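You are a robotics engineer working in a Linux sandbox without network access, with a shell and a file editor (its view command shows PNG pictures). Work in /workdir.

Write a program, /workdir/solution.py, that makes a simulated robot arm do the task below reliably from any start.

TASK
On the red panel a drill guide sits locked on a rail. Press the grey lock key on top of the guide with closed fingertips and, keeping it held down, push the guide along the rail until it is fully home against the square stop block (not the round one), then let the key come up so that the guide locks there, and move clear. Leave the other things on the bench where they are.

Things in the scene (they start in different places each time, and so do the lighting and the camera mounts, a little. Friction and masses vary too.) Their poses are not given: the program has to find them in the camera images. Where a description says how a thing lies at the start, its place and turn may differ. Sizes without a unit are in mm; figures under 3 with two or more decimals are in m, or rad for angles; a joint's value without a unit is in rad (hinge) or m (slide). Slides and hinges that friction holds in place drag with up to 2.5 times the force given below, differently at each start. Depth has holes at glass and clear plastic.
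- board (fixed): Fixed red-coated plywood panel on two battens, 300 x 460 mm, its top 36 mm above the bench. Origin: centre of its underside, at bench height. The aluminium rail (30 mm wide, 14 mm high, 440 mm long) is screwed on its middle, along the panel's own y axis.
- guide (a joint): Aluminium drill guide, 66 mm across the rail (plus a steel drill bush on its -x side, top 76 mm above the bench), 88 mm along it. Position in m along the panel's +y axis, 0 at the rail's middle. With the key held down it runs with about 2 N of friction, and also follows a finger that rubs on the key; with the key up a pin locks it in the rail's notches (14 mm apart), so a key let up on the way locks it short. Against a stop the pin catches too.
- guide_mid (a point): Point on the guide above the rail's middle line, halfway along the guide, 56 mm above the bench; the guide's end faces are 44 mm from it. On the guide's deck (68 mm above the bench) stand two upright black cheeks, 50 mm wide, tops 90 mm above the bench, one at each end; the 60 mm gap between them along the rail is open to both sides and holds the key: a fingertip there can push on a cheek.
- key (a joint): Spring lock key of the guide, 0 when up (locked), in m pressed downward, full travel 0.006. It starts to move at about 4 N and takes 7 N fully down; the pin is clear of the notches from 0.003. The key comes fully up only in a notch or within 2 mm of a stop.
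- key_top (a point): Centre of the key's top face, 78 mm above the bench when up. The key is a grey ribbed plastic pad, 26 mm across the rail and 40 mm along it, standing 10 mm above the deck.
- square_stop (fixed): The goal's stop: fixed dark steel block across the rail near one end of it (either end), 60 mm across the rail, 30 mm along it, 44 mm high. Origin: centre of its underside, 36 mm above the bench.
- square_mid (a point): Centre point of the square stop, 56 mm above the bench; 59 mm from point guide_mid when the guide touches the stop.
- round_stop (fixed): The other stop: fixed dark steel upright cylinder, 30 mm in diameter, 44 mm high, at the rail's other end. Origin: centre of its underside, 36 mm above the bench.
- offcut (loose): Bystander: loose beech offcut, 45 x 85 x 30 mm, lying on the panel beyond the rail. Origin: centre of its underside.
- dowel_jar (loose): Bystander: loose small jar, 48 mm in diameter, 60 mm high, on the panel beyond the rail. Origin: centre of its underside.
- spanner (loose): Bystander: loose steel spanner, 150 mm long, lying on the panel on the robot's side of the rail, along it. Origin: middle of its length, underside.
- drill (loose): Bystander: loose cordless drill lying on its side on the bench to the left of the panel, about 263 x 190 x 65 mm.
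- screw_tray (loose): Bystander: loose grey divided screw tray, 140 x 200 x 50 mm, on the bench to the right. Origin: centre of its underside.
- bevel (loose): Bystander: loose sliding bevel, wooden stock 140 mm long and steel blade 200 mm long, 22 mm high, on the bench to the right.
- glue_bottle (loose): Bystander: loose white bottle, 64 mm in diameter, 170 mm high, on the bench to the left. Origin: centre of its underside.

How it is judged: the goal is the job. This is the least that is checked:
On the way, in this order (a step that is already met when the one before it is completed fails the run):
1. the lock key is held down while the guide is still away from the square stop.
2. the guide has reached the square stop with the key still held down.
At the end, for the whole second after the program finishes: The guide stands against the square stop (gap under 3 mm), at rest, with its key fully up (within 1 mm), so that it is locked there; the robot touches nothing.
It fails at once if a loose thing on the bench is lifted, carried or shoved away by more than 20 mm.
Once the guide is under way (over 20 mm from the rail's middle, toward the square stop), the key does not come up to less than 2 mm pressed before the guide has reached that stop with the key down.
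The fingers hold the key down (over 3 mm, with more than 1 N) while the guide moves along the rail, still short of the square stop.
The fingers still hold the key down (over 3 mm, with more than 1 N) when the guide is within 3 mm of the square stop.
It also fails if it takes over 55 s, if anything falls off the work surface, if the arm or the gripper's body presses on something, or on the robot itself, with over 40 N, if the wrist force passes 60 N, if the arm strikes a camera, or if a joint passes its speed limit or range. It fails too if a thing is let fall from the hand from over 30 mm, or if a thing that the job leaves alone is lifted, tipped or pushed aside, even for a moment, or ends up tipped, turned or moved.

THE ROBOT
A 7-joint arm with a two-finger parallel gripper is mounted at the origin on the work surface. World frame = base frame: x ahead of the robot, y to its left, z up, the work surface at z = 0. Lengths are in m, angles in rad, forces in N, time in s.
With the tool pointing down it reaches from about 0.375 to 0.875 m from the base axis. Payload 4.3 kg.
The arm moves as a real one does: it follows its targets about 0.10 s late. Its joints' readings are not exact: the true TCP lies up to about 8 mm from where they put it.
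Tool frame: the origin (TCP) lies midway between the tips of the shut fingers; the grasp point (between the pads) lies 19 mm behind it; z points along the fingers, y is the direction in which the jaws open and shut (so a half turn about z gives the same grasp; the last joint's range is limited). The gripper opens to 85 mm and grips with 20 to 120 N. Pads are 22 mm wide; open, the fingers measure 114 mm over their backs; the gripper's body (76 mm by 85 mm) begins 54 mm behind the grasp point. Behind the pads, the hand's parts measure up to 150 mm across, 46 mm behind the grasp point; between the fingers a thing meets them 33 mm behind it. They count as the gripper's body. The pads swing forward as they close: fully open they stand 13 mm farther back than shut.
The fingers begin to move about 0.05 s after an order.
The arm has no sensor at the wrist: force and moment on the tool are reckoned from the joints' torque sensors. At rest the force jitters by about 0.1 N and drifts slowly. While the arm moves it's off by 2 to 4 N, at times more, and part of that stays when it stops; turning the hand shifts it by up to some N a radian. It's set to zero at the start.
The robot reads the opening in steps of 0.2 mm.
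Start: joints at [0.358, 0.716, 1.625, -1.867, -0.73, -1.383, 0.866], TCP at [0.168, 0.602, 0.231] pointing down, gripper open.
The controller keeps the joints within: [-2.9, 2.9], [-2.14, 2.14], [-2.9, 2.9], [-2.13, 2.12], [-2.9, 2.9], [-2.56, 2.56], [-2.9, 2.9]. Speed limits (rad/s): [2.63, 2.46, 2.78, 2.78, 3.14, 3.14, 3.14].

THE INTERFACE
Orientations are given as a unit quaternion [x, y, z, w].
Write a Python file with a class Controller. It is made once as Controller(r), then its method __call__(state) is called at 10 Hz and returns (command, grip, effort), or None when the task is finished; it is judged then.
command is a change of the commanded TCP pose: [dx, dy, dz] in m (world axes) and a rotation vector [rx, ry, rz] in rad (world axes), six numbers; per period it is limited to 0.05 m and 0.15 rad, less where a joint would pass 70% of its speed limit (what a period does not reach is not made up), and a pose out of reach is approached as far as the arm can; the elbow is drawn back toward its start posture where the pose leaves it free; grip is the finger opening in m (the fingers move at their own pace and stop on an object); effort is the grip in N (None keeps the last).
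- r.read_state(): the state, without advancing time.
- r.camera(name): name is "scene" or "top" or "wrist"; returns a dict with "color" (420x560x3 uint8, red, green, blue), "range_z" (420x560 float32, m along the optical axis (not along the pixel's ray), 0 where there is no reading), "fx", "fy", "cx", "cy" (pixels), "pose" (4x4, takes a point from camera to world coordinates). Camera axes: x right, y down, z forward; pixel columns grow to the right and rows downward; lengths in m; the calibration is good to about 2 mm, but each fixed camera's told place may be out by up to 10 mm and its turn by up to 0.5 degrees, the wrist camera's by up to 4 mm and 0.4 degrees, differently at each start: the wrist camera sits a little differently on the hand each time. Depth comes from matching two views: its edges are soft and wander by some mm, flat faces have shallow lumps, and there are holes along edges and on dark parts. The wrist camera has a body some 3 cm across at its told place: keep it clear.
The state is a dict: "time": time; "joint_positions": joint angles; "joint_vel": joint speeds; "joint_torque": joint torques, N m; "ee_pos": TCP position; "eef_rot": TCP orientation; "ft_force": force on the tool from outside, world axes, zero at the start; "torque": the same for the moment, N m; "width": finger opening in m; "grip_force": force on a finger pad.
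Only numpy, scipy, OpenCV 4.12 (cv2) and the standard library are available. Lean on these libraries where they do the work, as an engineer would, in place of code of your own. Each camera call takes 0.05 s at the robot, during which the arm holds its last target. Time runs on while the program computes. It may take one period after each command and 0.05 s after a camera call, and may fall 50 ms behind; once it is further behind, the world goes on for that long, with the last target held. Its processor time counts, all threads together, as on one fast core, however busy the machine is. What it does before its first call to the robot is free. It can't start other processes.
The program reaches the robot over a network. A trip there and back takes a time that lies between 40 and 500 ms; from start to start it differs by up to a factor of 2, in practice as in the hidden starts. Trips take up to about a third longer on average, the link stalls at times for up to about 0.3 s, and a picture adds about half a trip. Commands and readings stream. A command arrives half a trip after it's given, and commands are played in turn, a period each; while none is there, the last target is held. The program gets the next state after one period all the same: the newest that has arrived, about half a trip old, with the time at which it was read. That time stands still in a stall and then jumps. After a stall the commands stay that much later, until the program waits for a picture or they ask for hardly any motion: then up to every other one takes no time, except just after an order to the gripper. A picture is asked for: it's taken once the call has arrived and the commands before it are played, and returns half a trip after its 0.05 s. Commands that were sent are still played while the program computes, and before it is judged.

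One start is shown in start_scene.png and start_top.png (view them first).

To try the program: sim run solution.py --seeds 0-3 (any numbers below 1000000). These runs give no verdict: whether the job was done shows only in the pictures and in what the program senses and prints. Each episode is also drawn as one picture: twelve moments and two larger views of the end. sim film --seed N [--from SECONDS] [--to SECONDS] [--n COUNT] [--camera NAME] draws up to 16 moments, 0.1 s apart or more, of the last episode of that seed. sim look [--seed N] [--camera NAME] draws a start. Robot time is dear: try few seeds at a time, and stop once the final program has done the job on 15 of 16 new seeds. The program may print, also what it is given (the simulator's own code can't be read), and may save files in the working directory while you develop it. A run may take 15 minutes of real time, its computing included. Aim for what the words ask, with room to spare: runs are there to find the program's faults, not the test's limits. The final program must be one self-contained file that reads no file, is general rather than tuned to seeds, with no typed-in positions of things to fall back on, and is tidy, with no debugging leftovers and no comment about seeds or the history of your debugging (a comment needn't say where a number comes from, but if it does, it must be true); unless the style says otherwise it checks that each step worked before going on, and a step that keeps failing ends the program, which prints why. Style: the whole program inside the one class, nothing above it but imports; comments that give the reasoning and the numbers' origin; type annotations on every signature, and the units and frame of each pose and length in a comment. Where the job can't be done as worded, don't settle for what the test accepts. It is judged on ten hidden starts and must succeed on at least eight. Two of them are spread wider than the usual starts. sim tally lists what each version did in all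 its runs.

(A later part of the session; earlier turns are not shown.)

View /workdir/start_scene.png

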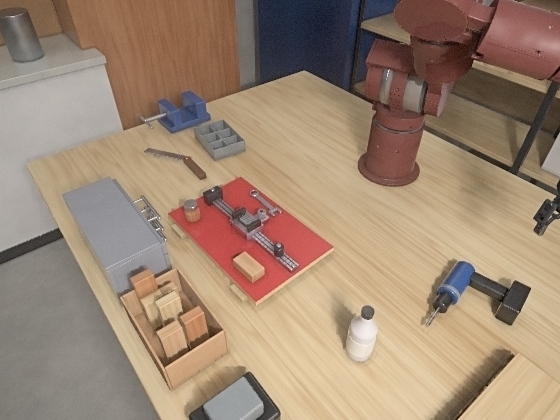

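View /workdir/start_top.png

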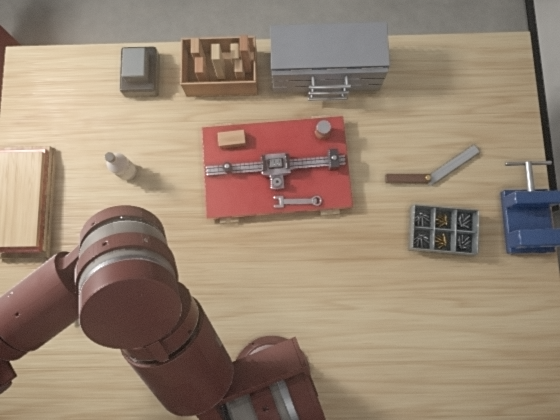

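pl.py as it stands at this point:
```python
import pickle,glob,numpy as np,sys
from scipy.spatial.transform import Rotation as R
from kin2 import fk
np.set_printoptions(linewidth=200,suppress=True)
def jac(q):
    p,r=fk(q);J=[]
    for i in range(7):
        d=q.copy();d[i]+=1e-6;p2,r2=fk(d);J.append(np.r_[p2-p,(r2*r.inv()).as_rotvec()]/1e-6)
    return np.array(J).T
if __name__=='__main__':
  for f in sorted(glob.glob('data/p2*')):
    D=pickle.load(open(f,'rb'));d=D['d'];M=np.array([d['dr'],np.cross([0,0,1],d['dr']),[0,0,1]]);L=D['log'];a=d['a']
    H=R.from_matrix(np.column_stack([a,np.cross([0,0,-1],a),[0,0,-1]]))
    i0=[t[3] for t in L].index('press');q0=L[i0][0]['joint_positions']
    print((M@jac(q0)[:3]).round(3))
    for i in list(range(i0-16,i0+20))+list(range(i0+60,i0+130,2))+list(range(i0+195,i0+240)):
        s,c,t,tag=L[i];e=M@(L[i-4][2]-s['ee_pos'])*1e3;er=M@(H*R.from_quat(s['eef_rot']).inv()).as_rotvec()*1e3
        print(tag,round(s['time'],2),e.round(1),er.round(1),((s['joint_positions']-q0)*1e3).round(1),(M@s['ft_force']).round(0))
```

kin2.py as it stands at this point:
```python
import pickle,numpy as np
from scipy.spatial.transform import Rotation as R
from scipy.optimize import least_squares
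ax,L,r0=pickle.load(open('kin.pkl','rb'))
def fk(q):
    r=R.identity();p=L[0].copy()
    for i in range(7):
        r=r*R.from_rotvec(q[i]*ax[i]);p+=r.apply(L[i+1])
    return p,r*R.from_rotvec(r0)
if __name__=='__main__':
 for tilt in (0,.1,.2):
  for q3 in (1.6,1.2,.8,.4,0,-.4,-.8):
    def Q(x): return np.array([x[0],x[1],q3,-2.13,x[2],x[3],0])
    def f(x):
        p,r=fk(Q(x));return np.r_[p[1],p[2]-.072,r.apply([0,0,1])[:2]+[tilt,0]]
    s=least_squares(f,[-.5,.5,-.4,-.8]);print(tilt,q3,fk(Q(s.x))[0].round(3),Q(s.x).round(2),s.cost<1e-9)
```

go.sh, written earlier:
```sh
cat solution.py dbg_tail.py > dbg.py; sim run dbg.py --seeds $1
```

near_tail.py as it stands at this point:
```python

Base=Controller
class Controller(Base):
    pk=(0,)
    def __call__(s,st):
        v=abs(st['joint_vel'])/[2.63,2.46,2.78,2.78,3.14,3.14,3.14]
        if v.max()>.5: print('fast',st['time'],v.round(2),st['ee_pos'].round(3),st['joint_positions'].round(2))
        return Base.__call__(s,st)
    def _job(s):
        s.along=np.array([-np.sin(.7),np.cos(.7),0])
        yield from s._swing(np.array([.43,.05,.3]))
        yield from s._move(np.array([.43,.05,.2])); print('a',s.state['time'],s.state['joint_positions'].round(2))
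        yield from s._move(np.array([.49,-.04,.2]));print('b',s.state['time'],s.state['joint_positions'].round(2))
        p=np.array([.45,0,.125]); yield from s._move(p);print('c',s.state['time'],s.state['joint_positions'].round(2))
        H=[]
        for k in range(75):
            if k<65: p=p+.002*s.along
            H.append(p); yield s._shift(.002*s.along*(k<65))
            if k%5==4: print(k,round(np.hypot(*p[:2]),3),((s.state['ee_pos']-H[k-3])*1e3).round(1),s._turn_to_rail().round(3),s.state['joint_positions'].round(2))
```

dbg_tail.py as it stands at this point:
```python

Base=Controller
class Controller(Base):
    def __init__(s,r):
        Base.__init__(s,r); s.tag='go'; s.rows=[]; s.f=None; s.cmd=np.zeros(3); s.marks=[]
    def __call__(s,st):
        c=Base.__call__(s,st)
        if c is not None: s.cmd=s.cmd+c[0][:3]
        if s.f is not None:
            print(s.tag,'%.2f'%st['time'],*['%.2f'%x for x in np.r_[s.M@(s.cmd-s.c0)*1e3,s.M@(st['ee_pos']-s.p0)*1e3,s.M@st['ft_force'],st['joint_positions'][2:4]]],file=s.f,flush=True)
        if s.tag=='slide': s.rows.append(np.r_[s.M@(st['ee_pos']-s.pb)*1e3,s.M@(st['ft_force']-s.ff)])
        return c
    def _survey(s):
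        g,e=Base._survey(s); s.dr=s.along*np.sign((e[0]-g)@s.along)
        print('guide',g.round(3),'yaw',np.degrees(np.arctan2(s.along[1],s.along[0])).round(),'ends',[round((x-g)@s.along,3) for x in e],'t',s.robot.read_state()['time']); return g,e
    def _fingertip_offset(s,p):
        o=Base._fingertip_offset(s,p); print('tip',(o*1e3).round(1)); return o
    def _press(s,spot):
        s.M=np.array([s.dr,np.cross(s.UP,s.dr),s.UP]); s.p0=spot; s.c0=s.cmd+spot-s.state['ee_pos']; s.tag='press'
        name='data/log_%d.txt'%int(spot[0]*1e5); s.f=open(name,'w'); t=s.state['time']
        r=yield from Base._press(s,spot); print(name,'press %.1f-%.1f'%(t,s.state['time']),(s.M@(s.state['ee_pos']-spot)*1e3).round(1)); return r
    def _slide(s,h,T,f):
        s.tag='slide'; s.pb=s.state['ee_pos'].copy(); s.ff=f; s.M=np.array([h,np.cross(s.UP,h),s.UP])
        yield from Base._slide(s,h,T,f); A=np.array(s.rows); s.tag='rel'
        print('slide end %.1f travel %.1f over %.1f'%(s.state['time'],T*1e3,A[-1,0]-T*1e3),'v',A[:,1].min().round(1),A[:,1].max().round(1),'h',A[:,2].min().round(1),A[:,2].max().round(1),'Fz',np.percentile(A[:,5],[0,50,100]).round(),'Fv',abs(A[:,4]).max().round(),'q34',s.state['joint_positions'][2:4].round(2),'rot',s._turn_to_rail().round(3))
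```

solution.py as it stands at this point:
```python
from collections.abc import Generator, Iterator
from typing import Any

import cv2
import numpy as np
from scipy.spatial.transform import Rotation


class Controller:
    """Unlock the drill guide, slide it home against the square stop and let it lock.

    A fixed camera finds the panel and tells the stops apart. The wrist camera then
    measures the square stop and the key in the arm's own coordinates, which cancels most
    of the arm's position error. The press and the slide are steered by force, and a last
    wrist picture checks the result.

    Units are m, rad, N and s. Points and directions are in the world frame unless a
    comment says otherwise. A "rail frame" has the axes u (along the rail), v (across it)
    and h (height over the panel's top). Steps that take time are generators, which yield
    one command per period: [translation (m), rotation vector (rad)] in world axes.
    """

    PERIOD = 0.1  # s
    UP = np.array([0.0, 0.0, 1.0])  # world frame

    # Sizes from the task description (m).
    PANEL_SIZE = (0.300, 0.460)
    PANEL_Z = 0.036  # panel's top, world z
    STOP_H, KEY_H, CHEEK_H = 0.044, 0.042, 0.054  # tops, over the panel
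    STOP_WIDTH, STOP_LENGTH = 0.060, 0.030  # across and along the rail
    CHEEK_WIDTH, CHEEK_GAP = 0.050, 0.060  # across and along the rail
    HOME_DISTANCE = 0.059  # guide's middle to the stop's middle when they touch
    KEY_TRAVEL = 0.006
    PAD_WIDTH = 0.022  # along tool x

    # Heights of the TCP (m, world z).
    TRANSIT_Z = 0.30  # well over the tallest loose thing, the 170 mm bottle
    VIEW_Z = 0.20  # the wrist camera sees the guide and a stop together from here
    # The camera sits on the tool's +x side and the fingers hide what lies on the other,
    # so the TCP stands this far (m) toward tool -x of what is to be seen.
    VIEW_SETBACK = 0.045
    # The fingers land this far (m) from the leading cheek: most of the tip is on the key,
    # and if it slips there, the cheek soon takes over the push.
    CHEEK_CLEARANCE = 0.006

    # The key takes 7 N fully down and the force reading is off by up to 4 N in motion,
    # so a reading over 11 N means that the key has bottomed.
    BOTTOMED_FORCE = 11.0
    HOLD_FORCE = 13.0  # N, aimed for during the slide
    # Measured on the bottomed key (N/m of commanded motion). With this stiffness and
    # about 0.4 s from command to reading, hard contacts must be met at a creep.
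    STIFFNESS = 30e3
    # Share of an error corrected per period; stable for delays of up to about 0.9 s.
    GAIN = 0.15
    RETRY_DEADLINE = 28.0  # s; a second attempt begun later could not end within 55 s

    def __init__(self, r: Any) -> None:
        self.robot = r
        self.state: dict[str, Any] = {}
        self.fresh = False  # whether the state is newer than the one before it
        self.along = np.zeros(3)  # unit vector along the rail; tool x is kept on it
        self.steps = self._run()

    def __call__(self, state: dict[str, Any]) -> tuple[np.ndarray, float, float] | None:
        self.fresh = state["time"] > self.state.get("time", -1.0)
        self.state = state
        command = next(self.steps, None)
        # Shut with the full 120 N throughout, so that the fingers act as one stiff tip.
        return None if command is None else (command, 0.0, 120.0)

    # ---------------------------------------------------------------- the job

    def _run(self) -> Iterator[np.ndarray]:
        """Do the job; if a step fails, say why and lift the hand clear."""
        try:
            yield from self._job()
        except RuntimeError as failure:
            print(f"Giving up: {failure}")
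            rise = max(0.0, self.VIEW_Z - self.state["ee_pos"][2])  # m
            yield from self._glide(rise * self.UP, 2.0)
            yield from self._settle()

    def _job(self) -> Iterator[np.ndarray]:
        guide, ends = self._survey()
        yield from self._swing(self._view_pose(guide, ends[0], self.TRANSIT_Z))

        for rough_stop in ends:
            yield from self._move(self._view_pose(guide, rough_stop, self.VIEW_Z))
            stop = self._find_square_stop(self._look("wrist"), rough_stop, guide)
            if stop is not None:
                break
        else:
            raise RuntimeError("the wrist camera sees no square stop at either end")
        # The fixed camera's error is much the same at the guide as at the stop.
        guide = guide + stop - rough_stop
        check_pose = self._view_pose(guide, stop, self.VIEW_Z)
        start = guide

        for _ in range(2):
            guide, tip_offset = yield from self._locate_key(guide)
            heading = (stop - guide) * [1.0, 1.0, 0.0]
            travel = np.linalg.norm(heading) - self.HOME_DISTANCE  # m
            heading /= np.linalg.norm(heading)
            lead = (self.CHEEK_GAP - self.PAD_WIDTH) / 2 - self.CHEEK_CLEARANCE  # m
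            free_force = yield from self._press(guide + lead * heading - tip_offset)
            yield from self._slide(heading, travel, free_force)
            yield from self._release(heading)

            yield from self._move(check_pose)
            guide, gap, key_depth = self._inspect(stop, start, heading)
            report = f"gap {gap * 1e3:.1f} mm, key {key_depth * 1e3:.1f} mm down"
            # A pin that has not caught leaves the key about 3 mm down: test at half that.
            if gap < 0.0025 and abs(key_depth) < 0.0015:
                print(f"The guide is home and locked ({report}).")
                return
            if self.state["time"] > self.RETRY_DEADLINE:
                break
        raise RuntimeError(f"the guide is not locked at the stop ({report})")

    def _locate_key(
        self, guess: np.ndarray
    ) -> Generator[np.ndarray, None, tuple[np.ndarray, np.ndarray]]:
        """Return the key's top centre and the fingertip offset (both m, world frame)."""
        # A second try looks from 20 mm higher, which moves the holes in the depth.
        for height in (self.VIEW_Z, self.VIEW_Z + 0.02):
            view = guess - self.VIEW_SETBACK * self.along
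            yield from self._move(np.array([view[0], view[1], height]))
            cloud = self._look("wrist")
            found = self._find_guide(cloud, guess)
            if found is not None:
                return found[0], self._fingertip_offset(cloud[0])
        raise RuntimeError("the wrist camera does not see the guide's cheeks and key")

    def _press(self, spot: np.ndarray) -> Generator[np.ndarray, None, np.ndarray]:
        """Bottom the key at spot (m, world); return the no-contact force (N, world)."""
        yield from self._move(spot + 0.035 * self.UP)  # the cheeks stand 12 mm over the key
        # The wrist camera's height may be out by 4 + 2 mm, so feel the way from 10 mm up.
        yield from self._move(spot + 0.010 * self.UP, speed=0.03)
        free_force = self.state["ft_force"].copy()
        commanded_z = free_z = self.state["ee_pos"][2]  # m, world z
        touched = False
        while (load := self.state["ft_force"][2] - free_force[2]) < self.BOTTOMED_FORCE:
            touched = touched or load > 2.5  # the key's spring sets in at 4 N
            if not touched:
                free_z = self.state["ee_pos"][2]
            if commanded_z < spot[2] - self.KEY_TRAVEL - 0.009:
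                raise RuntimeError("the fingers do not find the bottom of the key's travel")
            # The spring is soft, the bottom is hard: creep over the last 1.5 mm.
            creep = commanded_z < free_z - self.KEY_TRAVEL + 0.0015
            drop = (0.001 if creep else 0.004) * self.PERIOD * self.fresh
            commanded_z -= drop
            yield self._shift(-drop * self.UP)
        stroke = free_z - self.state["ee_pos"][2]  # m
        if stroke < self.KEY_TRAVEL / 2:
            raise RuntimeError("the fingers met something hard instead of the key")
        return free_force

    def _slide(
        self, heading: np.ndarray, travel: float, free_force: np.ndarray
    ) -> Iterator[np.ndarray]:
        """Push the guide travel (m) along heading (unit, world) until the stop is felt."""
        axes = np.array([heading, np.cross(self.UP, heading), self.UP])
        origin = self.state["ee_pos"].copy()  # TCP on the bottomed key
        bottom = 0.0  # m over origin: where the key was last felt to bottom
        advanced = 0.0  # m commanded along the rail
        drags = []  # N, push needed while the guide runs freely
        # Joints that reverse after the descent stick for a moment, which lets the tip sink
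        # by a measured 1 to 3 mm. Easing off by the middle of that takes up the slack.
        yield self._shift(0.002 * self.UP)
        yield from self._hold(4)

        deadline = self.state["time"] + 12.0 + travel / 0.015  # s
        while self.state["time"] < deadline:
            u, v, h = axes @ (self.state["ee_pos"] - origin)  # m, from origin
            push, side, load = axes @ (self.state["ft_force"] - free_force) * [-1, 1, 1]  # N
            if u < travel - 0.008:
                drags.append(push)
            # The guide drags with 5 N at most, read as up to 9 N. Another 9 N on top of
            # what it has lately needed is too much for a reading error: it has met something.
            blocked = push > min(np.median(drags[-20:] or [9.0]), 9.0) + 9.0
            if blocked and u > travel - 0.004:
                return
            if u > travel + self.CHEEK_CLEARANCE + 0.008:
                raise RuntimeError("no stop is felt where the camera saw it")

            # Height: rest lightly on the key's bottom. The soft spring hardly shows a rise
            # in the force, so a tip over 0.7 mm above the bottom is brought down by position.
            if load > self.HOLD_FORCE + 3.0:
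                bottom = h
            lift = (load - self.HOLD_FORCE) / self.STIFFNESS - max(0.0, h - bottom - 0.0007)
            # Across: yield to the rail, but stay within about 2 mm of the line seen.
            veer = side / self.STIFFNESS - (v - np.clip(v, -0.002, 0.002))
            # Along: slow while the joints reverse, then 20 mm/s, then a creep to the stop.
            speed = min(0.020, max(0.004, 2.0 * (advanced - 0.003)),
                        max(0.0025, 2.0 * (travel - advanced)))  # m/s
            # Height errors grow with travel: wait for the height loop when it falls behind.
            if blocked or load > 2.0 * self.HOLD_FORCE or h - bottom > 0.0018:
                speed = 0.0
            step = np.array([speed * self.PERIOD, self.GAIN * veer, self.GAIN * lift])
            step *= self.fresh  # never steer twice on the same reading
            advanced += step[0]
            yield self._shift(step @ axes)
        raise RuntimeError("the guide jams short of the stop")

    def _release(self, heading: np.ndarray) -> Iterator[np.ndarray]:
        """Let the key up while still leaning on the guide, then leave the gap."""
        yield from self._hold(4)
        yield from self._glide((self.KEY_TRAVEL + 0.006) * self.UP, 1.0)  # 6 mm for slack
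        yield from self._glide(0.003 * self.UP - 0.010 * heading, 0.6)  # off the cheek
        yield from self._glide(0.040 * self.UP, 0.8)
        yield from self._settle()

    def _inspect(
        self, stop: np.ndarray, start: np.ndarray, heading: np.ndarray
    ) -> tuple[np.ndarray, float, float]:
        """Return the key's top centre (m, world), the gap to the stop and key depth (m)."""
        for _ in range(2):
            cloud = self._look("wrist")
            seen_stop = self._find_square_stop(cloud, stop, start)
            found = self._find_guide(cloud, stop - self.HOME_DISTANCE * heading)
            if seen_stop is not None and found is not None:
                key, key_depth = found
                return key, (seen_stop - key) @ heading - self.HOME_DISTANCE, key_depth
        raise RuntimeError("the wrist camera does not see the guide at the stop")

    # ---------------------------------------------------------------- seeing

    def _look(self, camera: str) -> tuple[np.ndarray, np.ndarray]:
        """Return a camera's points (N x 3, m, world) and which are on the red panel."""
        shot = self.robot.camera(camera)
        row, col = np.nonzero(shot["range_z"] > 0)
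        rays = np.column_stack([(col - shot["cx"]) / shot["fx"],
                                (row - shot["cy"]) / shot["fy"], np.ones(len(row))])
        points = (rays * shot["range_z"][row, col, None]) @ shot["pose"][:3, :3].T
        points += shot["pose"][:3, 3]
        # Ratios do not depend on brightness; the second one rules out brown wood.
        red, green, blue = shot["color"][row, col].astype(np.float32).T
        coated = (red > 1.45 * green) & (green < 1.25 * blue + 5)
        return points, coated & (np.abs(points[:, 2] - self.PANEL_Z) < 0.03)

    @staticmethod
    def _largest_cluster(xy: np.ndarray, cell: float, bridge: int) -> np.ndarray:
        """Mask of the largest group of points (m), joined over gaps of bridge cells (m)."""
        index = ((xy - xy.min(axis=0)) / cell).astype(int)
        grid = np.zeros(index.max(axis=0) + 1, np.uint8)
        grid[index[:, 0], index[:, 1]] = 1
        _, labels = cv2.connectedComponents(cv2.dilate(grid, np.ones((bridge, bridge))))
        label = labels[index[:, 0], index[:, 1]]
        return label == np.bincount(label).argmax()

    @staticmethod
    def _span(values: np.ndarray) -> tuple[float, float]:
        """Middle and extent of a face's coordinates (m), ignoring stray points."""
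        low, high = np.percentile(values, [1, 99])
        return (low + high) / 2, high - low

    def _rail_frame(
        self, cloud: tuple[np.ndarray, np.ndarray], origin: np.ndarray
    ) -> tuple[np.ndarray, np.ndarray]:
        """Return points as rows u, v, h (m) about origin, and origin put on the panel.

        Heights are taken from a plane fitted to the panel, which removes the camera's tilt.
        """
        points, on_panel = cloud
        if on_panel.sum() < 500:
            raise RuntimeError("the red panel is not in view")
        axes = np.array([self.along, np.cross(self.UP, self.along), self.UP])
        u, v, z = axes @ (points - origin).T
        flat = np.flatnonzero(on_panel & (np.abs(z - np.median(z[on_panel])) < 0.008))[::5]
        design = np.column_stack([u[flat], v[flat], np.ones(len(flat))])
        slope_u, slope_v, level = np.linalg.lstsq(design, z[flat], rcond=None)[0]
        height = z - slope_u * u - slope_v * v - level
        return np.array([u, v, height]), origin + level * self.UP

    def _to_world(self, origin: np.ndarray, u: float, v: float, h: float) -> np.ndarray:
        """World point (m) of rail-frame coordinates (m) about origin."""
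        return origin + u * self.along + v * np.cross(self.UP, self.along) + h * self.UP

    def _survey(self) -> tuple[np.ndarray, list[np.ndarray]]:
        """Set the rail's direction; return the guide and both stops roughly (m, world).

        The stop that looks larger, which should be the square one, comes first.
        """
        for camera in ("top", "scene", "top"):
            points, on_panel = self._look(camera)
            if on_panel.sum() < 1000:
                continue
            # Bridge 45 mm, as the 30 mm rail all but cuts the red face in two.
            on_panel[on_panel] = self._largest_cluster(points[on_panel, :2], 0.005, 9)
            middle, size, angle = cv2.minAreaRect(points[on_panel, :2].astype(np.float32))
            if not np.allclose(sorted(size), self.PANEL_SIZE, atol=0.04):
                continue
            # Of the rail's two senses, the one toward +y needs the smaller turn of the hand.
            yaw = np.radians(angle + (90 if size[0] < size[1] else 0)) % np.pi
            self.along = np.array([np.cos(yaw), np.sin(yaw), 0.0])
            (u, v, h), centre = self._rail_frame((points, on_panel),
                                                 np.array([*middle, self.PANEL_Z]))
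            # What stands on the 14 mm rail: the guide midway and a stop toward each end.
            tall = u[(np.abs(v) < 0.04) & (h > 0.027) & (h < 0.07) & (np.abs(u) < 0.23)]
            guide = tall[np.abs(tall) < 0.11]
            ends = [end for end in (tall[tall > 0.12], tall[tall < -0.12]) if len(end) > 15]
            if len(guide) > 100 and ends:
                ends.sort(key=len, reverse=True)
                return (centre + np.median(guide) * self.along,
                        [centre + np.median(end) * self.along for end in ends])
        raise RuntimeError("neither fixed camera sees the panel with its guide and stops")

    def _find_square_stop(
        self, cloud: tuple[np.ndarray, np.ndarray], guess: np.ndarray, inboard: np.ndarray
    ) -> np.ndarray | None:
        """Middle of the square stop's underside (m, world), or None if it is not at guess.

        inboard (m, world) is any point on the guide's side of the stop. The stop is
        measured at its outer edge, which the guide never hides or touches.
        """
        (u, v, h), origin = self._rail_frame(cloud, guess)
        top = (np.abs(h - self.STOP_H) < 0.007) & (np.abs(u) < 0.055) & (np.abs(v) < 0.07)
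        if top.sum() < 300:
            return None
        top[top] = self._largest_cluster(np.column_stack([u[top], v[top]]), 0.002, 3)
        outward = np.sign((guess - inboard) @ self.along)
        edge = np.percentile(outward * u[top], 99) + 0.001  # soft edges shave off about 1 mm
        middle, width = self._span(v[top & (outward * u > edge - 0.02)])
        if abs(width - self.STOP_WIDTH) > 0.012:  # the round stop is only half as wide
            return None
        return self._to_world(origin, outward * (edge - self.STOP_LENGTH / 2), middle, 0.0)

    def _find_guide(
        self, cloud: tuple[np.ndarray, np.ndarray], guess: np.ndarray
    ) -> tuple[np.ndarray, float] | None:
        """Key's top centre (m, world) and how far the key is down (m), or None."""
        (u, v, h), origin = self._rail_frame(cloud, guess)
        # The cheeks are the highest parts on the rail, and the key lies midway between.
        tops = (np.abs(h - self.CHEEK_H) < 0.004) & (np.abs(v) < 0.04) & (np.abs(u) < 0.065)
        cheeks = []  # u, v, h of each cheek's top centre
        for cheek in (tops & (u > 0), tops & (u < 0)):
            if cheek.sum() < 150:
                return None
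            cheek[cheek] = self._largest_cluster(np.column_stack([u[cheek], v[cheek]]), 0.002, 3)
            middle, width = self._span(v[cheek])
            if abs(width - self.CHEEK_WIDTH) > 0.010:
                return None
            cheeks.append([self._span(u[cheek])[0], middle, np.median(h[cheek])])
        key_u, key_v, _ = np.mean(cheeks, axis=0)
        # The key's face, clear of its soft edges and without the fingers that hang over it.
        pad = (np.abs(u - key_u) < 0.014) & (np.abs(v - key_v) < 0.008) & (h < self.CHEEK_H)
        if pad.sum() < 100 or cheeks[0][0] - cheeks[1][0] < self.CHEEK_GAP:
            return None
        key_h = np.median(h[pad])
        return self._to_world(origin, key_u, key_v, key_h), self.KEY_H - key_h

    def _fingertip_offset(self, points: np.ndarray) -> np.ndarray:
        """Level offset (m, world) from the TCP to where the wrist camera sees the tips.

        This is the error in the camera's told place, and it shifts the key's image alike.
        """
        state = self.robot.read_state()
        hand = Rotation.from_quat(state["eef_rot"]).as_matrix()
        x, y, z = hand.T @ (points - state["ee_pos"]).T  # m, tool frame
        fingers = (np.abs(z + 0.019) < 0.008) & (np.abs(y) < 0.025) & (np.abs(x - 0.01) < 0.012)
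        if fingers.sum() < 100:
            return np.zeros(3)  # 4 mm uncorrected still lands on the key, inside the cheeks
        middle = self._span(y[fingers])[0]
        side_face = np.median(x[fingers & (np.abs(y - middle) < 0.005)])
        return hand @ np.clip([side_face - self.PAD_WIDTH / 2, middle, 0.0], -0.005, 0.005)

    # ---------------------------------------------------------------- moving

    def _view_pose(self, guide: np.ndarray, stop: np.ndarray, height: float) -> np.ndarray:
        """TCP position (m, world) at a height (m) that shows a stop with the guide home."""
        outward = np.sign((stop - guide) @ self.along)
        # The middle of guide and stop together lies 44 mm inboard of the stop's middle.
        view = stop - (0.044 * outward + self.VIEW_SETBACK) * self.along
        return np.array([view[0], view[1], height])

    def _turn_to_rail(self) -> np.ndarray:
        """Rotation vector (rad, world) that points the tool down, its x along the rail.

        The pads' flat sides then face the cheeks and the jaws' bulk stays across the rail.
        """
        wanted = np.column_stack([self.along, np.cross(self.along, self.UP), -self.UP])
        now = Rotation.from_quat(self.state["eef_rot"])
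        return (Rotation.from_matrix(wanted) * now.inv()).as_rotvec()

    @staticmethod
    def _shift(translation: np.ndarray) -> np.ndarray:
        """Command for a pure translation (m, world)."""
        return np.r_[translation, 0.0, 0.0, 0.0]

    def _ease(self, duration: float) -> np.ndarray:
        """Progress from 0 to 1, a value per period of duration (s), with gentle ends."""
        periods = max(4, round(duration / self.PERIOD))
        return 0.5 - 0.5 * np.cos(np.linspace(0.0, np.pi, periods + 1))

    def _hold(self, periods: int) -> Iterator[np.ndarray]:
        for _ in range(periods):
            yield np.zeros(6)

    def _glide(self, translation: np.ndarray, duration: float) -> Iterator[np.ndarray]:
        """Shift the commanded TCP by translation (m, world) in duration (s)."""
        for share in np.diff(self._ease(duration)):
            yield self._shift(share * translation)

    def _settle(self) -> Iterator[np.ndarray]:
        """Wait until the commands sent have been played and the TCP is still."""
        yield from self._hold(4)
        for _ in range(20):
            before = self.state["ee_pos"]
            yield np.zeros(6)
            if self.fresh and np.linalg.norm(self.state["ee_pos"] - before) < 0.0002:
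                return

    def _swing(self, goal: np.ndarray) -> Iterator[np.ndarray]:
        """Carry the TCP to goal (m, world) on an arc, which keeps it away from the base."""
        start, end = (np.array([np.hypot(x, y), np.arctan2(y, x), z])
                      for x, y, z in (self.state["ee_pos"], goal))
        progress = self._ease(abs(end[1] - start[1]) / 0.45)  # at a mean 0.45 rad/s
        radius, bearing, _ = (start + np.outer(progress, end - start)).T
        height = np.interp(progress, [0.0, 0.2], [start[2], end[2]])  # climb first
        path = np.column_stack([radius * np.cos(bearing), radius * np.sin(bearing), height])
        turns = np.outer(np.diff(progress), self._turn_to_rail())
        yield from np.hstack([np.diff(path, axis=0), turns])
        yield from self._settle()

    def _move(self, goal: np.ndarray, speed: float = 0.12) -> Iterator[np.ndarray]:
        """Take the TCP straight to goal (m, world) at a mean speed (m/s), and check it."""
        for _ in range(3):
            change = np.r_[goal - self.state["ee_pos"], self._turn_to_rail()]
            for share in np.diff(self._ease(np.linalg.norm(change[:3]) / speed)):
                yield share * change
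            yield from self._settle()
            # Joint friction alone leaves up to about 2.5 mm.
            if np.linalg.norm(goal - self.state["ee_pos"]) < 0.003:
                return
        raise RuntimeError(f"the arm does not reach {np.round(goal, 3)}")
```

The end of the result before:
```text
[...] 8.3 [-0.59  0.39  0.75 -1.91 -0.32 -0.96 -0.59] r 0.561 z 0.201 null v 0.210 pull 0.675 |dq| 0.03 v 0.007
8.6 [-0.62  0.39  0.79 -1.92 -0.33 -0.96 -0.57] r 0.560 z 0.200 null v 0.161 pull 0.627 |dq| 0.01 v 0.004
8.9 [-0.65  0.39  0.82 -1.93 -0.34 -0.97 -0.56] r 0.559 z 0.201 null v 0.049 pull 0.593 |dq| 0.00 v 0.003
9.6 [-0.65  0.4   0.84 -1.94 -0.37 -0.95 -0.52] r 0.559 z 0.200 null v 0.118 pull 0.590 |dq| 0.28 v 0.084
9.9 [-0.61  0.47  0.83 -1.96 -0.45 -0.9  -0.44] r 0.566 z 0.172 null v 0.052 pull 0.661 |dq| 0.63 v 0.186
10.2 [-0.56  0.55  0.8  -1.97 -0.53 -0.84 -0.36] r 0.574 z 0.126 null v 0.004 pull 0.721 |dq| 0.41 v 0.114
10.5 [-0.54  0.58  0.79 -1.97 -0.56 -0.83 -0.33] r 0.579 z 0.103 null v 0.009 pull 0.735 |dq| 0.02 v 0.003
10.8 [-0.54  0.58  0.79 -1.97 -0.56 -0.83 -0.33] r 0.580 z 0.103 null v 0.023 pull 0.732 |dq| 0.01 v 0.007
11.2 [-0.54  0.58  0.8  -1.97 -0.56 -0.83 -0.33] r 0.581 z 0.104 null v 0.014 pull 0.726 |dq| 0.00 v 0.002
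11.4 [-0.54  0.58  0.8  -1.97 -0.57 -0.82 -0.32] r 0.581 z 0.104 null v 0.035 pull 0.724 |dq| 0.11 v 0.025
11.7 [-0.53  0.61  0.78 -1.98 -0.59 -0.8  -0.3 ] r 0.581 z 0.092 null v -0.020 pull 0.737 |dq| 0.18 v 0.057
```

```bash
cd /workdir; cat > ns2.py <<'E'
from pl import *
from kin2 import ax,L as LK,r0
from scipy.optimize import least_squares
q0=np.array([0.358,0.716,1.625,-1.867,-0.73,-1.383,0.866])
rows=[]
for f in sorted(glob.glob('data/p1*'))+sorted(glob.glob('data/p2*')):
    L=pickle.load(open(f,'rb'))['log']
    for i in range(6,min(len(L)-3,105)):
        if not all(L[k][1] is not None and np.abs(L[k][1]).max()>0 for k in range(i-5,i)): continue
        a,b=L[i][0],L[i+2][0]
        if not .15<b['time']-a['time']<.25: continue
        q=(a['joint_positions']+b['joint_positions'])/2;dq=(b['joint_positions']-a['joint_positions'])/(b['time']-a['time'])
        n=np.linalg.svd(jac(q))[2][-1];n*=np.sign(n[2])
        if q[3]>-2.11: rows.append([n@dq,n@(q0-q),n[3],q[3]])
A=np.array(rows)
m=lambda x,A:x[0]*A[:,1]+x[1]*A[:,2]*np.maximum(0,-A[:,3]-x[2])**x[3]
s=least_squares(lambda x:m(x,A)-A[:,0],[1,30,1.8,1],loss='soft_l1',f_scale=.05);print(s.x,np.std(s.fun),np.std(A[:,0]),len(A))
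np.save('ns.npy',s.x)
E
python3 ns2.py
cat > ns3.py <<'E'
import numpy as np,pickle
from scipy.spatial.transform import Rotation as R
ax,LK,r0=pickle.load(open('kin.pkl','rb'));X=np.load('ns.npy');R0=R.from_rotvec(r0).as_matrix()
q0=np.array([0.358,0.716,1.625,-1.867,-0.73,-1.383,0.866])
import cv2
def fkj(q):
    M=np.eye(3);p=LK[0].copy();Z=[];P=[]
    for i in range(7):
        Z.append(M@ax[i]);P.append(p.copy());M=M@cv2.Rodrigues(q[i]*ax[i].astype(float))[0];p=p+M@LK[i+1]
    Z=np.array(Z);return p,M@R0,np.vstack([np.cross(Z,p-np.array(P)).T,Z.T])
def step(q,p,yaw):
    H=np.array([[np.cos(yaw),np.sin(yaw),0],[np.sin(yaw),-np.cos(yaw),0],[0,0,-1]]);qa=q.copy()
    J=fkj(q)[2];n=np.linalg.svd(J)[2][-1]
    q=q+.1*n*(X[0]*n@(q0-q)+X[1]*n[3]*max(0,-q[3]-X[2])**X[3])
    for k in range(4):
        pp,M,J=fkj(q);e=np.r_[p-pp,cv2.Rodrigues(H@M.T)[0].ravel()]
        d=J.T@np.linalg.solve(J@J.T+1e-5*np.eye(6),e)
        if q[3]+d[3]<-2.13:
            d4=-2.13-q[3];e=e-J[:,3]*d4;J[:,3]=0;d=J.T@np.linalg.solve(J@J.T+1e-5*np.eye(6),e);d[3]=d4
        q=q+d
    return q,abs(q-qa).max()*10
def ease(T): return (.5-.5*np.cos(np.linspace(0,np.pi,max(4,round(T*10))+1)))[1:]
def run(goal,yaw,RT,ZT,ZV,v):
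    q=q0.copy();s=np.array([.625,1.299,.231]);b=np.arctan2(goal[1],goal[0]);e=np.array([max(RT,np.hypot(*goal)),b,ZT]);mx=0;vm=0
    for t in ease((s[1]-b)/.45):
        r,bb,_=s+t*(e-s);p=np.array([r*np.cos(bb),r*np.sin(bb),np.interp(t,[0,.2],[s[2],ZT])]);q,w=step(q,p,1.299+t*(yaw-1.299));mx=max(mx,q[2]);vm=max(vm,w)
    ql=None
    for g,vv in ((np.r_[p[:2],ZV],.12),(np.r_[goal,ZV],v)):
        a=p.copy()
        for t in ease(np.linalg.norm(g-a)/vv):
            p=a+t*(g-a);q,w=step(q,p,yaw);mx=max(mx,q[2]);vm=max(vm,w)
            if ql is None and q[3]<-2.1: ql=q[2]
    return round(mx,2),ql and round(ql,2),round(q[2],2),round(vm,1)
if __name__=='__main__':
  for cfg in ((0,.3,.2,.12),(.64,.26,.2,.07),(.64,.26,.17,.07),(.7,.26,.17,.07)):
    print(cfg)
    for goal in ((.43,.05),(.43,-.2),(.5,.1),(.5,-.2)):
        print(goal,[tuple(map(lambda x:x and float(x),run(np.array(goal),y,*cfg))) for y in (.7,1.57,2.4)])
E
python3 ns3.py
```

```text
[ 0.12082746 30.16329102  1.91445911  1.97403639] 0.2979999799686863 0.31799836394198894 148
(0, 0.3, 0.2, 0.12)
(0.43, 0.05) [(3.65, 2.92, 3.65, 2.3), (3.65, 2.92, 3.65, 4.7), (3.23, 3.05, 3.23, 5.8)]
(0.43, -0.2) [(3.06, 2.24, 3.06, 2.0), (3.14, 2.75, 3.14, 2.2), (3.14, 2.75, 3.14, 1.5)]
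(0.5, 0.1) [(2.11, 2.09, 1.1, 3.1), (2.26, 2.24, 1.11, 3.8), (2.99, 2.36, 2.99, 3.4)]
(0.5, -0.2) [(2.11, 2.04, 1.51, 3.6), (2.65, 2.22, 2.65, 5.6), (2.65, 2.33, 2.65, 4.2)]
(0.64, 0.26, 0.2, 0.07)
(0.43, 0.05) [(1.7, 1.69, 0.39, 2.3), (1.92, 1.92, 0.39, 3.5), (2.06, 2.06, 0.39, 5.3)]
(0.43, -0.2) [(1.8, 1.8, 0.77, 1.9), (2.01, 2.01, 0.77, 5.1), (3.13, 2.13, 3.13, 8.1)]
(0.5, 0.1) [(1.7, 1.7, 1.15, 1.6), (1.91, 1.91, 1.16, 2.8), (2.05, 2.05, 1.16, 4.3)]
(0.5, -0.2) [(1.79, 1.79, 1.54, 1.5), (2.0, 2.0, 1.54, 4.1), (2.65, 2.12, 2.65, 5.2)]
(0.64, 0.26, 0.17, 0.07)
(0.43, 0.05) [(1.65, 1.62, 0.25, 2.2), (1.85, 1.85, 0.25, 3.9), (1.99, 1.97, 0.25, 5.6)]
(0.43, -0.2) [(1.72, 1.72, 0.6, 1.7), (1.93, 1.92, 0.6, 5.7), (3.16, 2.04, 3.16, 10.0)]
(0.5, 0.1) [(1.65, 1.62, 0.95, 2.2), (1.83, 1.83, 0.95, 3.2), (1.98, 1.97, 0.96, 5.5)]
(0.5, -0.2) [(1.71, 1.71, 1.29, 1.4), (1.92, 1.91, 1.29, 4.7), (2.84, 2.03, 2.84, 7.2)]
(0.7, 0.26, 0.17, 0.07)
(0.43, 0.05) [(1.63, 1.6, 0.25, 2.0), (1.82, 1.82, 0.25, 4.2), (1.93, 1.93, 0.25, 4.5)]
(0.43, -0.2) [(1.68, 1.68, 0.6, 1.8), (1.87, 1.87, 0.6, 3.4), (1.99, 1.99, 0.61, 3.5)]
(0.5, 0.1) [(1.63, 1.59, 0.95, 1.9), (1.81, 1.81, 0.95, 3.3), (1.93, 1.93, 0.95, 4.8)]
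(0.5, -0.2) [(1.67, 1.67, 1.29, 1.1), (1.87, 1.87, 1.29, 2.0), (1.99, 1.99, 1.29, 3.5)]
```

```bash
cd /workdir; python3 - <<'E'
s=open('ns2.py').read()
s=s.replace("        if not all(L[k][1] is not None and np.abs(L[k][1]).max()>0 for k in range(i-5,i)): continue\n","")
s=s.replace("rows.append([n@dq,n@(q0-q),n[3],q[3]])","rows.append([n@dq,n@(q0-q),n[3],q[3]])").replace("q[3]>-2.11","q[3]>-2.03")
s=s.replace("x[0]*A[:,1]+x[1]*A[:,2]*np.maximum(0,-A[:,3]-x[2])**x[3]","x[0]*A[:,1]*np.clip((A[:,3]+x[1])/x[2],0,1)").replace("[1,30,1.8,1]","[1,1.98,.2]")
open('ns2.py','w').write(s)
s=open('ns3.py').read()
s=s.replace("(X[0]*n@(q0-q)+X[1]*n[3]*max(0,-q[3]-X[2])**X[3])","(X[0]*n@(q0-q)*np.clip((q[3]+X[1])/X[2],0,1))")
s=s.replace("    for g,vv in ((np.r_","    for k in range(6): q,w=step(q,p,yaw)\n    for g,vv in ((np.r_")
s=s.replace("  for cfg in","  print('check',run(np.array([.66,.01]),1.9,0,.3,.2,.12),run(np.array([.43,.05]),2.27,0,.3,.2,.12))\n  for cfg in")
open('ns3.py','w').write(s)
E
python3 ns2.py; python3 ns3.py; for f in data/log_*; do head -1 $f; done
```

```text
[1.06934555 1.97567763 0.20965164] 0.055071604540301675 0.14358807093121226 171
check (np.float64(1.94), None, np.float64(1.81), np.float64(0.9)) (np.float64(3.65), np.float64(2.92), np.float64(3.65), np.float64(4.8))
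(0, 0.3, 0.2, 0.12)
(0.43, 0.05) [(3.65, 2.92, 3.65, 2.3), (3.65, 2.92, 3.65, 4.7), (3.23, 3.05, 3.23, 6.0)]
(0.43, -0.2) [(3.06, 2.24, 3.06, 1.9), (3.13, 2.75, 3.13, 2.3), (3.13, 2.75, 3.13, 1.5)]
(0.5, 0.1) [(2.11, 2.08, 1.16, 3.1), (2.25, 2.23, 1.16, 3.5), (2.98, 2.35, 2.98, 3.8)]
(0.5, -0.2) [(2.11, 2.04, 1.54, 3.7), (2.65, 2.21, 2.65, 5.6), (2.65, 2.32, 2.65, 4.7)]
(0.64, 0.26, 0.2, 0.07)
(0.43, 0.05) [(1.7, 1.69, 0.39, 2.4), (1.93, 1.93, 0.39, 3.6), (2.04, 2.04, 0.39, 4.5)]
(0.43, -0.2) [(1.82, 1.82, 0.78, 1.9), (2.02, 2.02, 0.78, 5.1), (3.13, 2.11, 3.13, 7.4)]
(0.5, 0.1) [(1.69, 1.69, 1.16, 1.6), (1.91, 1.91, 1.16, 2.9), (2.03, 2.03, 1.16, 4.1)]
(0.5, -0.2) [(1.8, 1.8, 1.54, 1.5), (2.01, 2.01, 1.54, 4.2), (2.65, 2.11, 2.65, 4.9)]
(0.64, 0.26, 0.17, 0.07)
(0.43, 0.05) [(1.65, 1.61, 0.26, 2.2), (1.85, 1.85, 0.26, 4.0), (1.99, 1.95, 0.26, 5.6)]
(0.43, -0.2) [(1.74, 1.74, 0.61, 2.0), (1.95, 1.93, 0.61, 5.8), (3.15, 2.03, 3.15, 10.4)]
(0.5, 0.1) [(1.65, 1.62, 0.96, 2.2), (1.84, 1.84, 0.96, 3.3), (1.98, 1.96, 0.96, 5.4)]
(0.5, -0.2) [(1.73, 1.73, 1.29, 1.7), (1.94, 1.92, 1.29, 4.7), (2.84, 2.02, 2.84, 7.4)]
(0.7, 0.26, 0.17, 0.07)
(0.43, 0.05) [(1.63, 1.57, 0.26, 2.1), (1.78, 1.78, 0.26, 3.3), (1.87, 1.87, 0.26, 4.5)]
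(0.43, -0.2) [(1.64, 1.63, 0.61, 1.7), (1.81, 1.81, 0.61, 3.7), (1.91, 1.91, 0.61, 3.2)]
(0.5, 0.1) [(1.63, 1.56, 0.96, 1.8), (1.77, 1.77, 0.96, 2.5), (1.88, 1.86, 0.96, 4.7)]
(0.5, -0.2) [(1.64, 1.62, 1.29, 1.2), (1.81, 1.81, 1.29, 2.3), (1.91, 1.91, 1.29, 2.8)]
press 9.27 -54.86 0.20 120.74 -56.57 0.21 123.41 -0.22 -0.56 0.68 1.18 -2.12
press 6.91 -53.09 -1.78 120.02 -54.74 -1.84 122.67 1.83 0.84 0.17 1.76 -2.11
press 9.29 -59.80 2.30 119.69 -61.66 2.37 122.33 2.92 -2.35 0.20 1.36 -1.96
press 10.12 27.84 2.31 121.86 28.94 2.40 125.29 -1.43 1.42 -0.54 1.11 -1.99
press 9.18 34.38 7.68 120.53 35.74 7.98 123.91 0.10 0.12 -0.30 1.65 -2.05
press 8.46 -55.72 0.74 120.29 -57.45 0.77 122.94 -0.39 -0.03 -0.23 1.67 -1.99
press 8.04 -57.95 -0.39 116.51 -59.75 -0.40 119.05 0.86 2.59 1.18 1.58 -1.81
```

```bash
cd /workdir; cat > ns4.py <<'E'
from ns3 import *
import itertools,sys
from multiprocessing import Pool
def job(a):
    (RF,ZT,ZV),(x,y,yaw,side)=a
    al=np.array([np.cos(yaw),np.sin(yaw),0]);g=np.array([x,y,0]);stop=g+side*.18*al
    v1=stop-(.044*side+.045)*al+[0,0,ZV];v2=g-.045*al+[0,0,ZV]
    S=dict(q=q0.copy(),p=np.array([.168,.602,.231]),yaw=1.299,m=0,vm=0,lim=0,vs=0)
    def go(p):
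        S['q'],w=step(S['q'],p,S['yaw']);S['p']=p;S['vm']=max(S['vm'],w)
        if S['q'][3]<-2.11:S['m']=max(S['m'],S['q'][2])
        S['lim']=max(S['lim'],abs(S['q'][[0,2,4,6]]).max())
    def mv(g,v):
        a=S['p'].copy()
        for t in ease(np.linalg.norm(g-a)/v): go(a+t*(g-a))
        for k in range(6): go(g)
    if RF: mv(np.r_[S['p'][:2]*RF/.625,ZT],.07)
    first=S['m'],S['vm'];S['m']=S['vm']=0
    s=np.array([np.hypot(*S['p'][:2]),1.299,S['p'][2]]);e=np.array([np.hypot(*v1[:2]),np.arctan2(v1[1],v1[0]),ZT])
    for t in ease((s[1]-e[1])/.45):
        r,b,z=s+t*(e-s);S['yaw']=1.299+t*(yaw-1.299);go(np.array([s[0]*np.cos(b),s[0]*np.sin(b),z]))
    sw=S['q'][2]
    mv(v1,.12);mv(v2,.12);k=g+side*.013*al;mv(k+[0,0,.11],.1);mv(k+[0,0,.072],.03);mv(k+side*.12*al+[0,0,.072],.02);mv(S['p']+[0,0,.05],.03);mv(v1,.12)
    return np.r_[first,sw,S['m'],S['vm'],S['lim']]
if __name__=='__main__':
  G=list(itertools.product((.47,.53,.58,.63,.7),(-.12,.1),(.75,1.57,2.35),(1,-1)))
  for cfg in ((.47,.23,.2),(.47,.23,.17),(.43,.23,.17)):
    A=np.array(Pool(4).map(job,[(cfg,g) for g in G]));print(cfg,'first',A[0,:2].round(2),'max',A[:,2:].max(0).round(2))
    for i in np.argsort(-A[:,3])[:6]: print('  ',G[i],A[i,2:].round(2))
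E
OMP_NUM_THREADS=1 python3 ns4.py
```

```text
(0.47, 0.23, 0.2) first [1.81 1.65] max [0.79 1.83 2.09 2.69]
   (0.53, -0.12, 2.35, -1) [0.55 1.83 2.09 2.44]
   (0.53, 0.1, 2.35, -1) [0.65 1.75 1.76 2.09]
   (0.58, 0.1, 2.35, -1) [0.65 1.65 1.29 2.09]
   (0.47, -0.12, 2.35, -1) [0.55 1.64 2.08 2.47]
   (0.63, -0.12, 2.35, 1) [0.64 1.62 1.28 2.15]
   (0.63, 0.1, 2.35, 1) [0.75 1.61 1.44 1.81]
(0.47, 0.23, 0.17) first [1.81 1.65] max [0.79 1.78 2.95 2.69]
   (0.53, -0.12, 2.35, -1) [0.55 1.78 2.95 2.44]
   (0.53, 0.1, 2.35, -1) [0.65 1.67 1.8  2.09]
   (0.58, 0.1, 2.35, -1) [0.65 1.6  1.29 2.09]
   (0.47, -0.12, 2.35, -1) [0.55 1.59 2.69 2.47]
   (0.63, -0.12, 2.35, 1) [0.64 1.57 1.28 2.15]
   (0.63, 0.1, 2.35, 1) [0.75 1.55 1.44 1.81]
(0.43, 0.23, 0.17) first [1.81 1.73] max [0.33 1.77 2.97 2.69]
   (0.53, -0.12, 2.35, -1) [0.12 1.77 2.97 2.56]
   (0.53, 0.1, 2.35, -1) [0.2  1.67 1.8  2.22]
   (0.58, 0.1, 2.35, -1) [0.21 1.6  1.29 2.22]
   (0.47, -0.12, 2.35, -1) [0.11 1.59 2.6  2.6 ]
   (0.63, -0.12, 2.35, 1) [0.19 1.57 1.28 2.28]
   (0.63, 0.1, 2.35, 1) [0.3  1.54 1.44 1.87]
```

```bash
cd /workdir; sed -i 's/(.75,1.57,2.35),(1,-1)/(.75,1.57,1.95,-1.19,-.75),(1,-1)/; s/for cfg in .*/for cfg in ((.47,.23,.2),):/' ns4.py; OMP_NUM_THREADS=1 python3 ns4.py
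python3 - <<'E'
s=open('solution.py').read()
def rep(a,b):
    global s
    assert s.count(a)==1,a
    s=s.replace(a,b)
rep("TRANSIT_Z = 0.30  # well over the tallest loose thing, the 170 mm bottle","TRANSIT_Z = 0.23  # 60 mm over the tallest loose thing, the bottle")
rep("""    # The camera sits on""","""    # Within about 0.55 m of the base axis joint 4 is at its limit, and the arm gets closer
    # only by swinging its elbow. By the arm's geometry, the elbow rises if joint 3 is then
    # under 2 rad; beyond that it drops and the arm gets stuck. From the start posture it
    # rises, so the arm first draws in to this distance (m) and only then swings round.
    TRANSIT_RADIUS = 0.47
    # The camera sits on""")
rep("yield from self._swing(self._view_pose(guide, ends[0], self.TRANSIT_Z))","yield from self._swing(self._view_pose(guide, ends[0]))")
rep("self._view_pose(guide, rough_stop, self.VIEW_Z)","self._view_pose(guide, rough_stop)")
rep("self._view_pose(guide, stop, self.VIEW_Z)","self._view_pose(guide, stop)")
rep('''stop: np.ndarray, height: float) -> np.ndarray:
        """TCP position (m, world) at a height (m) that shows a stop with the guide home."""''','''stop: np.ndarray) -> np.ndarray:
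        """TCP position (m, world) that shows a stop and the guide's place against it."""''')
rep("""        return np.array([view[0], view[1], height])
""","""        return np.array([view[0], view[1], self.VIEW_Z])
""")
rep("""            # Of the rail's two senses, the one toward +y needs the smaller turn of the hand.
            yaw = np.radians(angle + (90 if size[0] < size[1] else 0)) % np.pi
""","""            # Of the rail's two senses, take the one with a world yaw of -1.2 to 1.94 rad:
            # it keeps joint 7 well inside its range and joint 3 under 2 rad.
            yaw = (np.radians(angle + (90 if size[0] < size[1] else 0)) + 1.2) % np.pi - 1.2
""")
i=s.index("    def _swing");j=s.index("    def _move")
s=s[:i]+'''    def _swing(self, goal: np.ndarray) -> Iterator[np.ndarray]:
        """Draw the arm in, then carry the TCP on an arc to the bearing of goal (m, world)."""
        start = self.state["ee_pos"]
        first, last = np.arctan2(start[1], start[0]), np.arctan2(goal[1], goal[0])  # rad
        turn = self._turn_to_rail()
        # Mean rates of 0.5 rad/s about the base and 0.8 rad/s for the hand keep the peaks
        # under the controller's limits per period.
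        progress = self._ease(max(abs(last - first) / 0.5, np.linalg.norm(turn) / 0.8))
        bearing = first + progress * (last - first)
        path = self.TRANSIT_RADIUS * np.column_stack([np.cos(bearing), np.sin(bearing)])
        path = np.column_stack([path, np.full(len(path), self.TRANSIT_Z)])
        yield from self._glide(path[0] - start, 2.5)  # slowly: the elbow has far to go
        yield from np.hstack([np.diff(path, axis=0), np.outer(np.diff(progress), turn)])
        yield from self._settle()

'''+s[j:]
open('solution.py','w').write(s)

s=open('near_tail.py').read()
s=s.replace("np.array([-np.sin(.7),np.cos(.7),0])","np.array([np.sin(.7),-np.cos(.7),0])").replace(".002*s.along","-.002*s.along").replace("p=p+-","p=p-").replace("v.max()>.5","v.max()>.6")
open('near_tail.py','w').write(s)
s=open('dbg_tail.py').read()
s=s.replace("        if c is not None: s.cmd","        q=st['joint_positions']; s.m3=max(s.m3,q[2] if q[3]<-2.1 and st['time']>4 else 0)\n        if c is None: print('max q3 at limit',round(s.m3,2))\n        if c is not None: s.cmd").replace("s.marks=[]","s.m3=0").replace("[round((x-g)@s.along,3) for x in e]","np.round([(x-g)@s.along for x in e],3)")
open('dbg_tail.py','w').write(s)
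E
cat solution.py near_tail.py > near.py; sim run near.py --seeds 6; rm data/log_*; sh go.sh 7-10
```

```text
(0.47, 0.23, 0.2) first [1.81 1.65] max [0.74 1.67 1.93 2.19]
   (0.53, -0.12, 1.95, -1) [0.48 1.67 1.93 2.14]
   (0.63, -0.12, 1.95, 1) [0.6  1.58 1.09 1.81]
   (0.47, -0.12, 1.95, -1) [0.47 1.29 1.06 2.19]
   (0.63, -0.12, 0.75, -1) [0.32 1.29 0.55 1.81]
   (0.58, -0.12, 1.95, 1) [0.59 1.22 1.1  1.81]
   (0.53, 0.1, 0.75, 1) [0.54 1.2  0.77 1.81]
seed 6: ran (21.89 s)
  peaks (forces smoothed over 0.04 s; joint_speed as a share of its limit): {'wrist_N': 2.54, 'joint_speed': 0.67}
  printed:
    fast 1.8417 [0.25 0.54 0.67 0.   0.37 0.31 0.34] [0.133 0.506 0.227] [ 0.2   0.4   1.63 -2.13 -0.42 -1.07  0.73]
    a 7.8417 [ 0.02  0.23  0.25 -2.09 -0.08 -0.83  1.19]
    b 9.7083 [-0.22  0.32  0.3  -1.96 -0.12 -0.88  1.02]
    c 12.9083 [-0.03  0.4   0.17 -2.11 -0.11 -0.64  1.09]
    4 0.444 [ 0.5 -0.1  0.4] [ 0.    -0.     0.001] [-0.01  0.4   0.15 -2.11 -0.1  -0.64  1.09]
    9 0.437 [-0.7  0.1 -0.1] [ 0.    -0.002  0.   ] [ 0.04  0.4   0.11 -2.11 -0.08 -0.63  1.08]
    14 0.431 [-0.2 -0.1  0.2] [ 0. -0.  0.] [ 0.09  0.4   0.08 -2.12 -0.05 -0.63  1.08]
    19 0.425 [ 0.7 -1.4 -0.1] [ 0.001 -0.001 -0.   ] [ 0.14  0.4   0.04 -2.12 -0.03 -0.62  1.07]
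    24 0.42 [ 1.2 -2.1 -0.1] [ 0.    -0.001 -0.   ] [ 0.19  0.41  0.01 -2.12 -0.   -0.62  1.06]
    29 0.414 [ 1.8 -2.2  0. ] [ 0. -0.  0.] [ 0.24  0.41 -0.03 -2.12  0.02 -0.62  1.06]
    34 0.408 [ 1.6 -2.2 -0. ] [ 0.    -0.001  0.   ] [ 0.29  0.41 -0.07 -2.12  0.05 -0.61  1.05]
    39 0.403 [ 1.5 -2.6 -0.1] [ 0.    -0.001  0.   ] [ 0.34  0.42 -0.11 -2.12  0.08 -0.61  1.05]
    44 0.398 [ 1.5 -2.2 -0. ] [ 0.    -0.001  0.   ] [ 0.4   0.42 -0.15 -2.12  0.11 -0.61  1.04]
    49 0.393 [ 1.8 -2.1  0. ] [ 0. -0.  0.] [ 0.45  0.43 -0.19 -2.12  0.13 -0.61  1.04]
    54 0.388 [ 1.3 -2.3 -0.1] [ 0.    -0.001  0.   ] [ 0.5   0.43 -0.22 -2.12  0.16 -0.6   1.03]
    59 0.384 [ 1.8 -2.6 -0.1] [ 0.    -0.001  0.   ] [ 0.55  0.44 -0.25 -2.12  0.19 -0.6   1.03]
    64 0.38 [ 1.7 -2.2  0. ] [ 0. -0.  0.] [ 0.6   0.44 -0.29 -2.12  0.22 -0.6   1.03]
    69 0.38 [-0.2  0.2  0. ] [ 0. -0. -0.] [ 0.64  0.45 -0.32 -2.12  0.24 -0.6   1.03]
    74 0.38 [-0.8  0.  -0.2] [ 0.001 -0.001 -0.   ] [ 0.64  0.45 -0.32 -2.12  0.24 -0.6   1.03]
seed 6 drawn, picture: /workdir/pics/film_19_6.png
1 run
seed 7: ran (35.92 s)
  peaks (forces smoothed over 0.04 s; joint_speed as a share of its limit): {'wrist_N': 27.75, 'joint_speed': 0.67}
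  printed:
    guide [0.571 0.144 0.041] yaw 91.0 ends [-0.159  0.187] t 0.1917
    tip [ 0.3  0.4 -0. ]
    data/log_56224.txt press 9.8-19.0 [ 0.7  0.5 -6.7]
    slide end 29.2 travel 100.9 over -0.1 v -0.2 0.0 h -0.1 0.1 Fz [ 6. 13. 20.] Fv 6.0 q34 [ 0.89 -2.07] rot [-0.002  0.001 -0.007]
    The guide is home and locked (gap -0.2 mm, key -0.2 mm down).
    max q3 at limit 0
seed 8: ran (42.88 s)
  peaks (forces smoothed over 0.04 s; joint_speed as a share of its limit): {'wrist_N': 36.6, 'joint_speed': 0.67}
  printed:
    guide [ 0.654 -0.027  0.048] yaw 88.0 ends [-0.193  0.173] t 0.175
    tip [-0.5 -0.8 -0. ]
    data/log_64904.txt press 11.7-21.8 [ 0.1 -0.1 -6.4]
    slide end 36.8 travel 136.2 over 5.8 v -0.4 0.3 h -0.1 1.4 Fz [ 6. 11. 22.] Fv 16.0 q34 [ 1.39 -1.86] rot [-0.003  0.001 -0.009]
    The guide is home and locked (gap -0.5 mm, key -0.2 mm down).
    max q3 at limit 0.82
seed 9: ran (41.03 s)
  peaks (forces smoothed over 0.04 s; joint_speed as a share of its limit): {'wrist_N': 26.7, 'joint_speed': 0.67}
  printed:
    guide [ 0.666 -0.072  0.035] yaw 86.0 ends [-0.202  0.192] t 0.15
    tip [ 2.9  0.2 -0. ]
    data/log_64856.txt press 12.0-22.4 [ 0.1 -0.  -6.7]
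    slide end 34.9 travel 139.0 over 0.1 v -0.5 0.4 h -0.2 1.4 Fz [ 5. 11. 20.] Fv 16.0 q34 [ 1.38 -1.83] rot [-0.001  0.    -0.009]
    The guide is home and locked (gap 0.3 mm, key -0.2 mm down).
    max q3 at limit 0
seed 10: ran (38.25 s)
  peaks (forces smoothed over 0.04 s; joint_speed as a share of its limit): {'wrist_N': 28.35, 'joint_speed': 0.67}
  printed:
    guide [ 0.559 -0.131  0.028] yaw 62.0 ends [-0.18  0.16] t 0.1583
    tip [-2.1 -1.   0. ]
    data/log_55105.txt press 11.7-20.0 [ 0.6  0.4 -4. ]
    slide end 31.2 travel 119.6 over -0.1 v -0.3 0.0 h -0.1 0.0 Fz [ 8. 13. 20.] Fv 5.0 q34 [ 0.79 -2.08] rot [-0.002  0.    -0.007]
    The guide is home and locked (gap 0.4 mm, key -0.3 mm down).
    max q3 at limit 0
seed 7 drawn, picture: /workdir/pics/film_23_7.png
seed 8 drawn, picture: /workdir/pics/film_23_8.png
seed 9 drawn, picture: /workdir/pics/film_23_9.png
seed 10 drawn, picture: /workdir/pics/film_23_10.png
4 run
```

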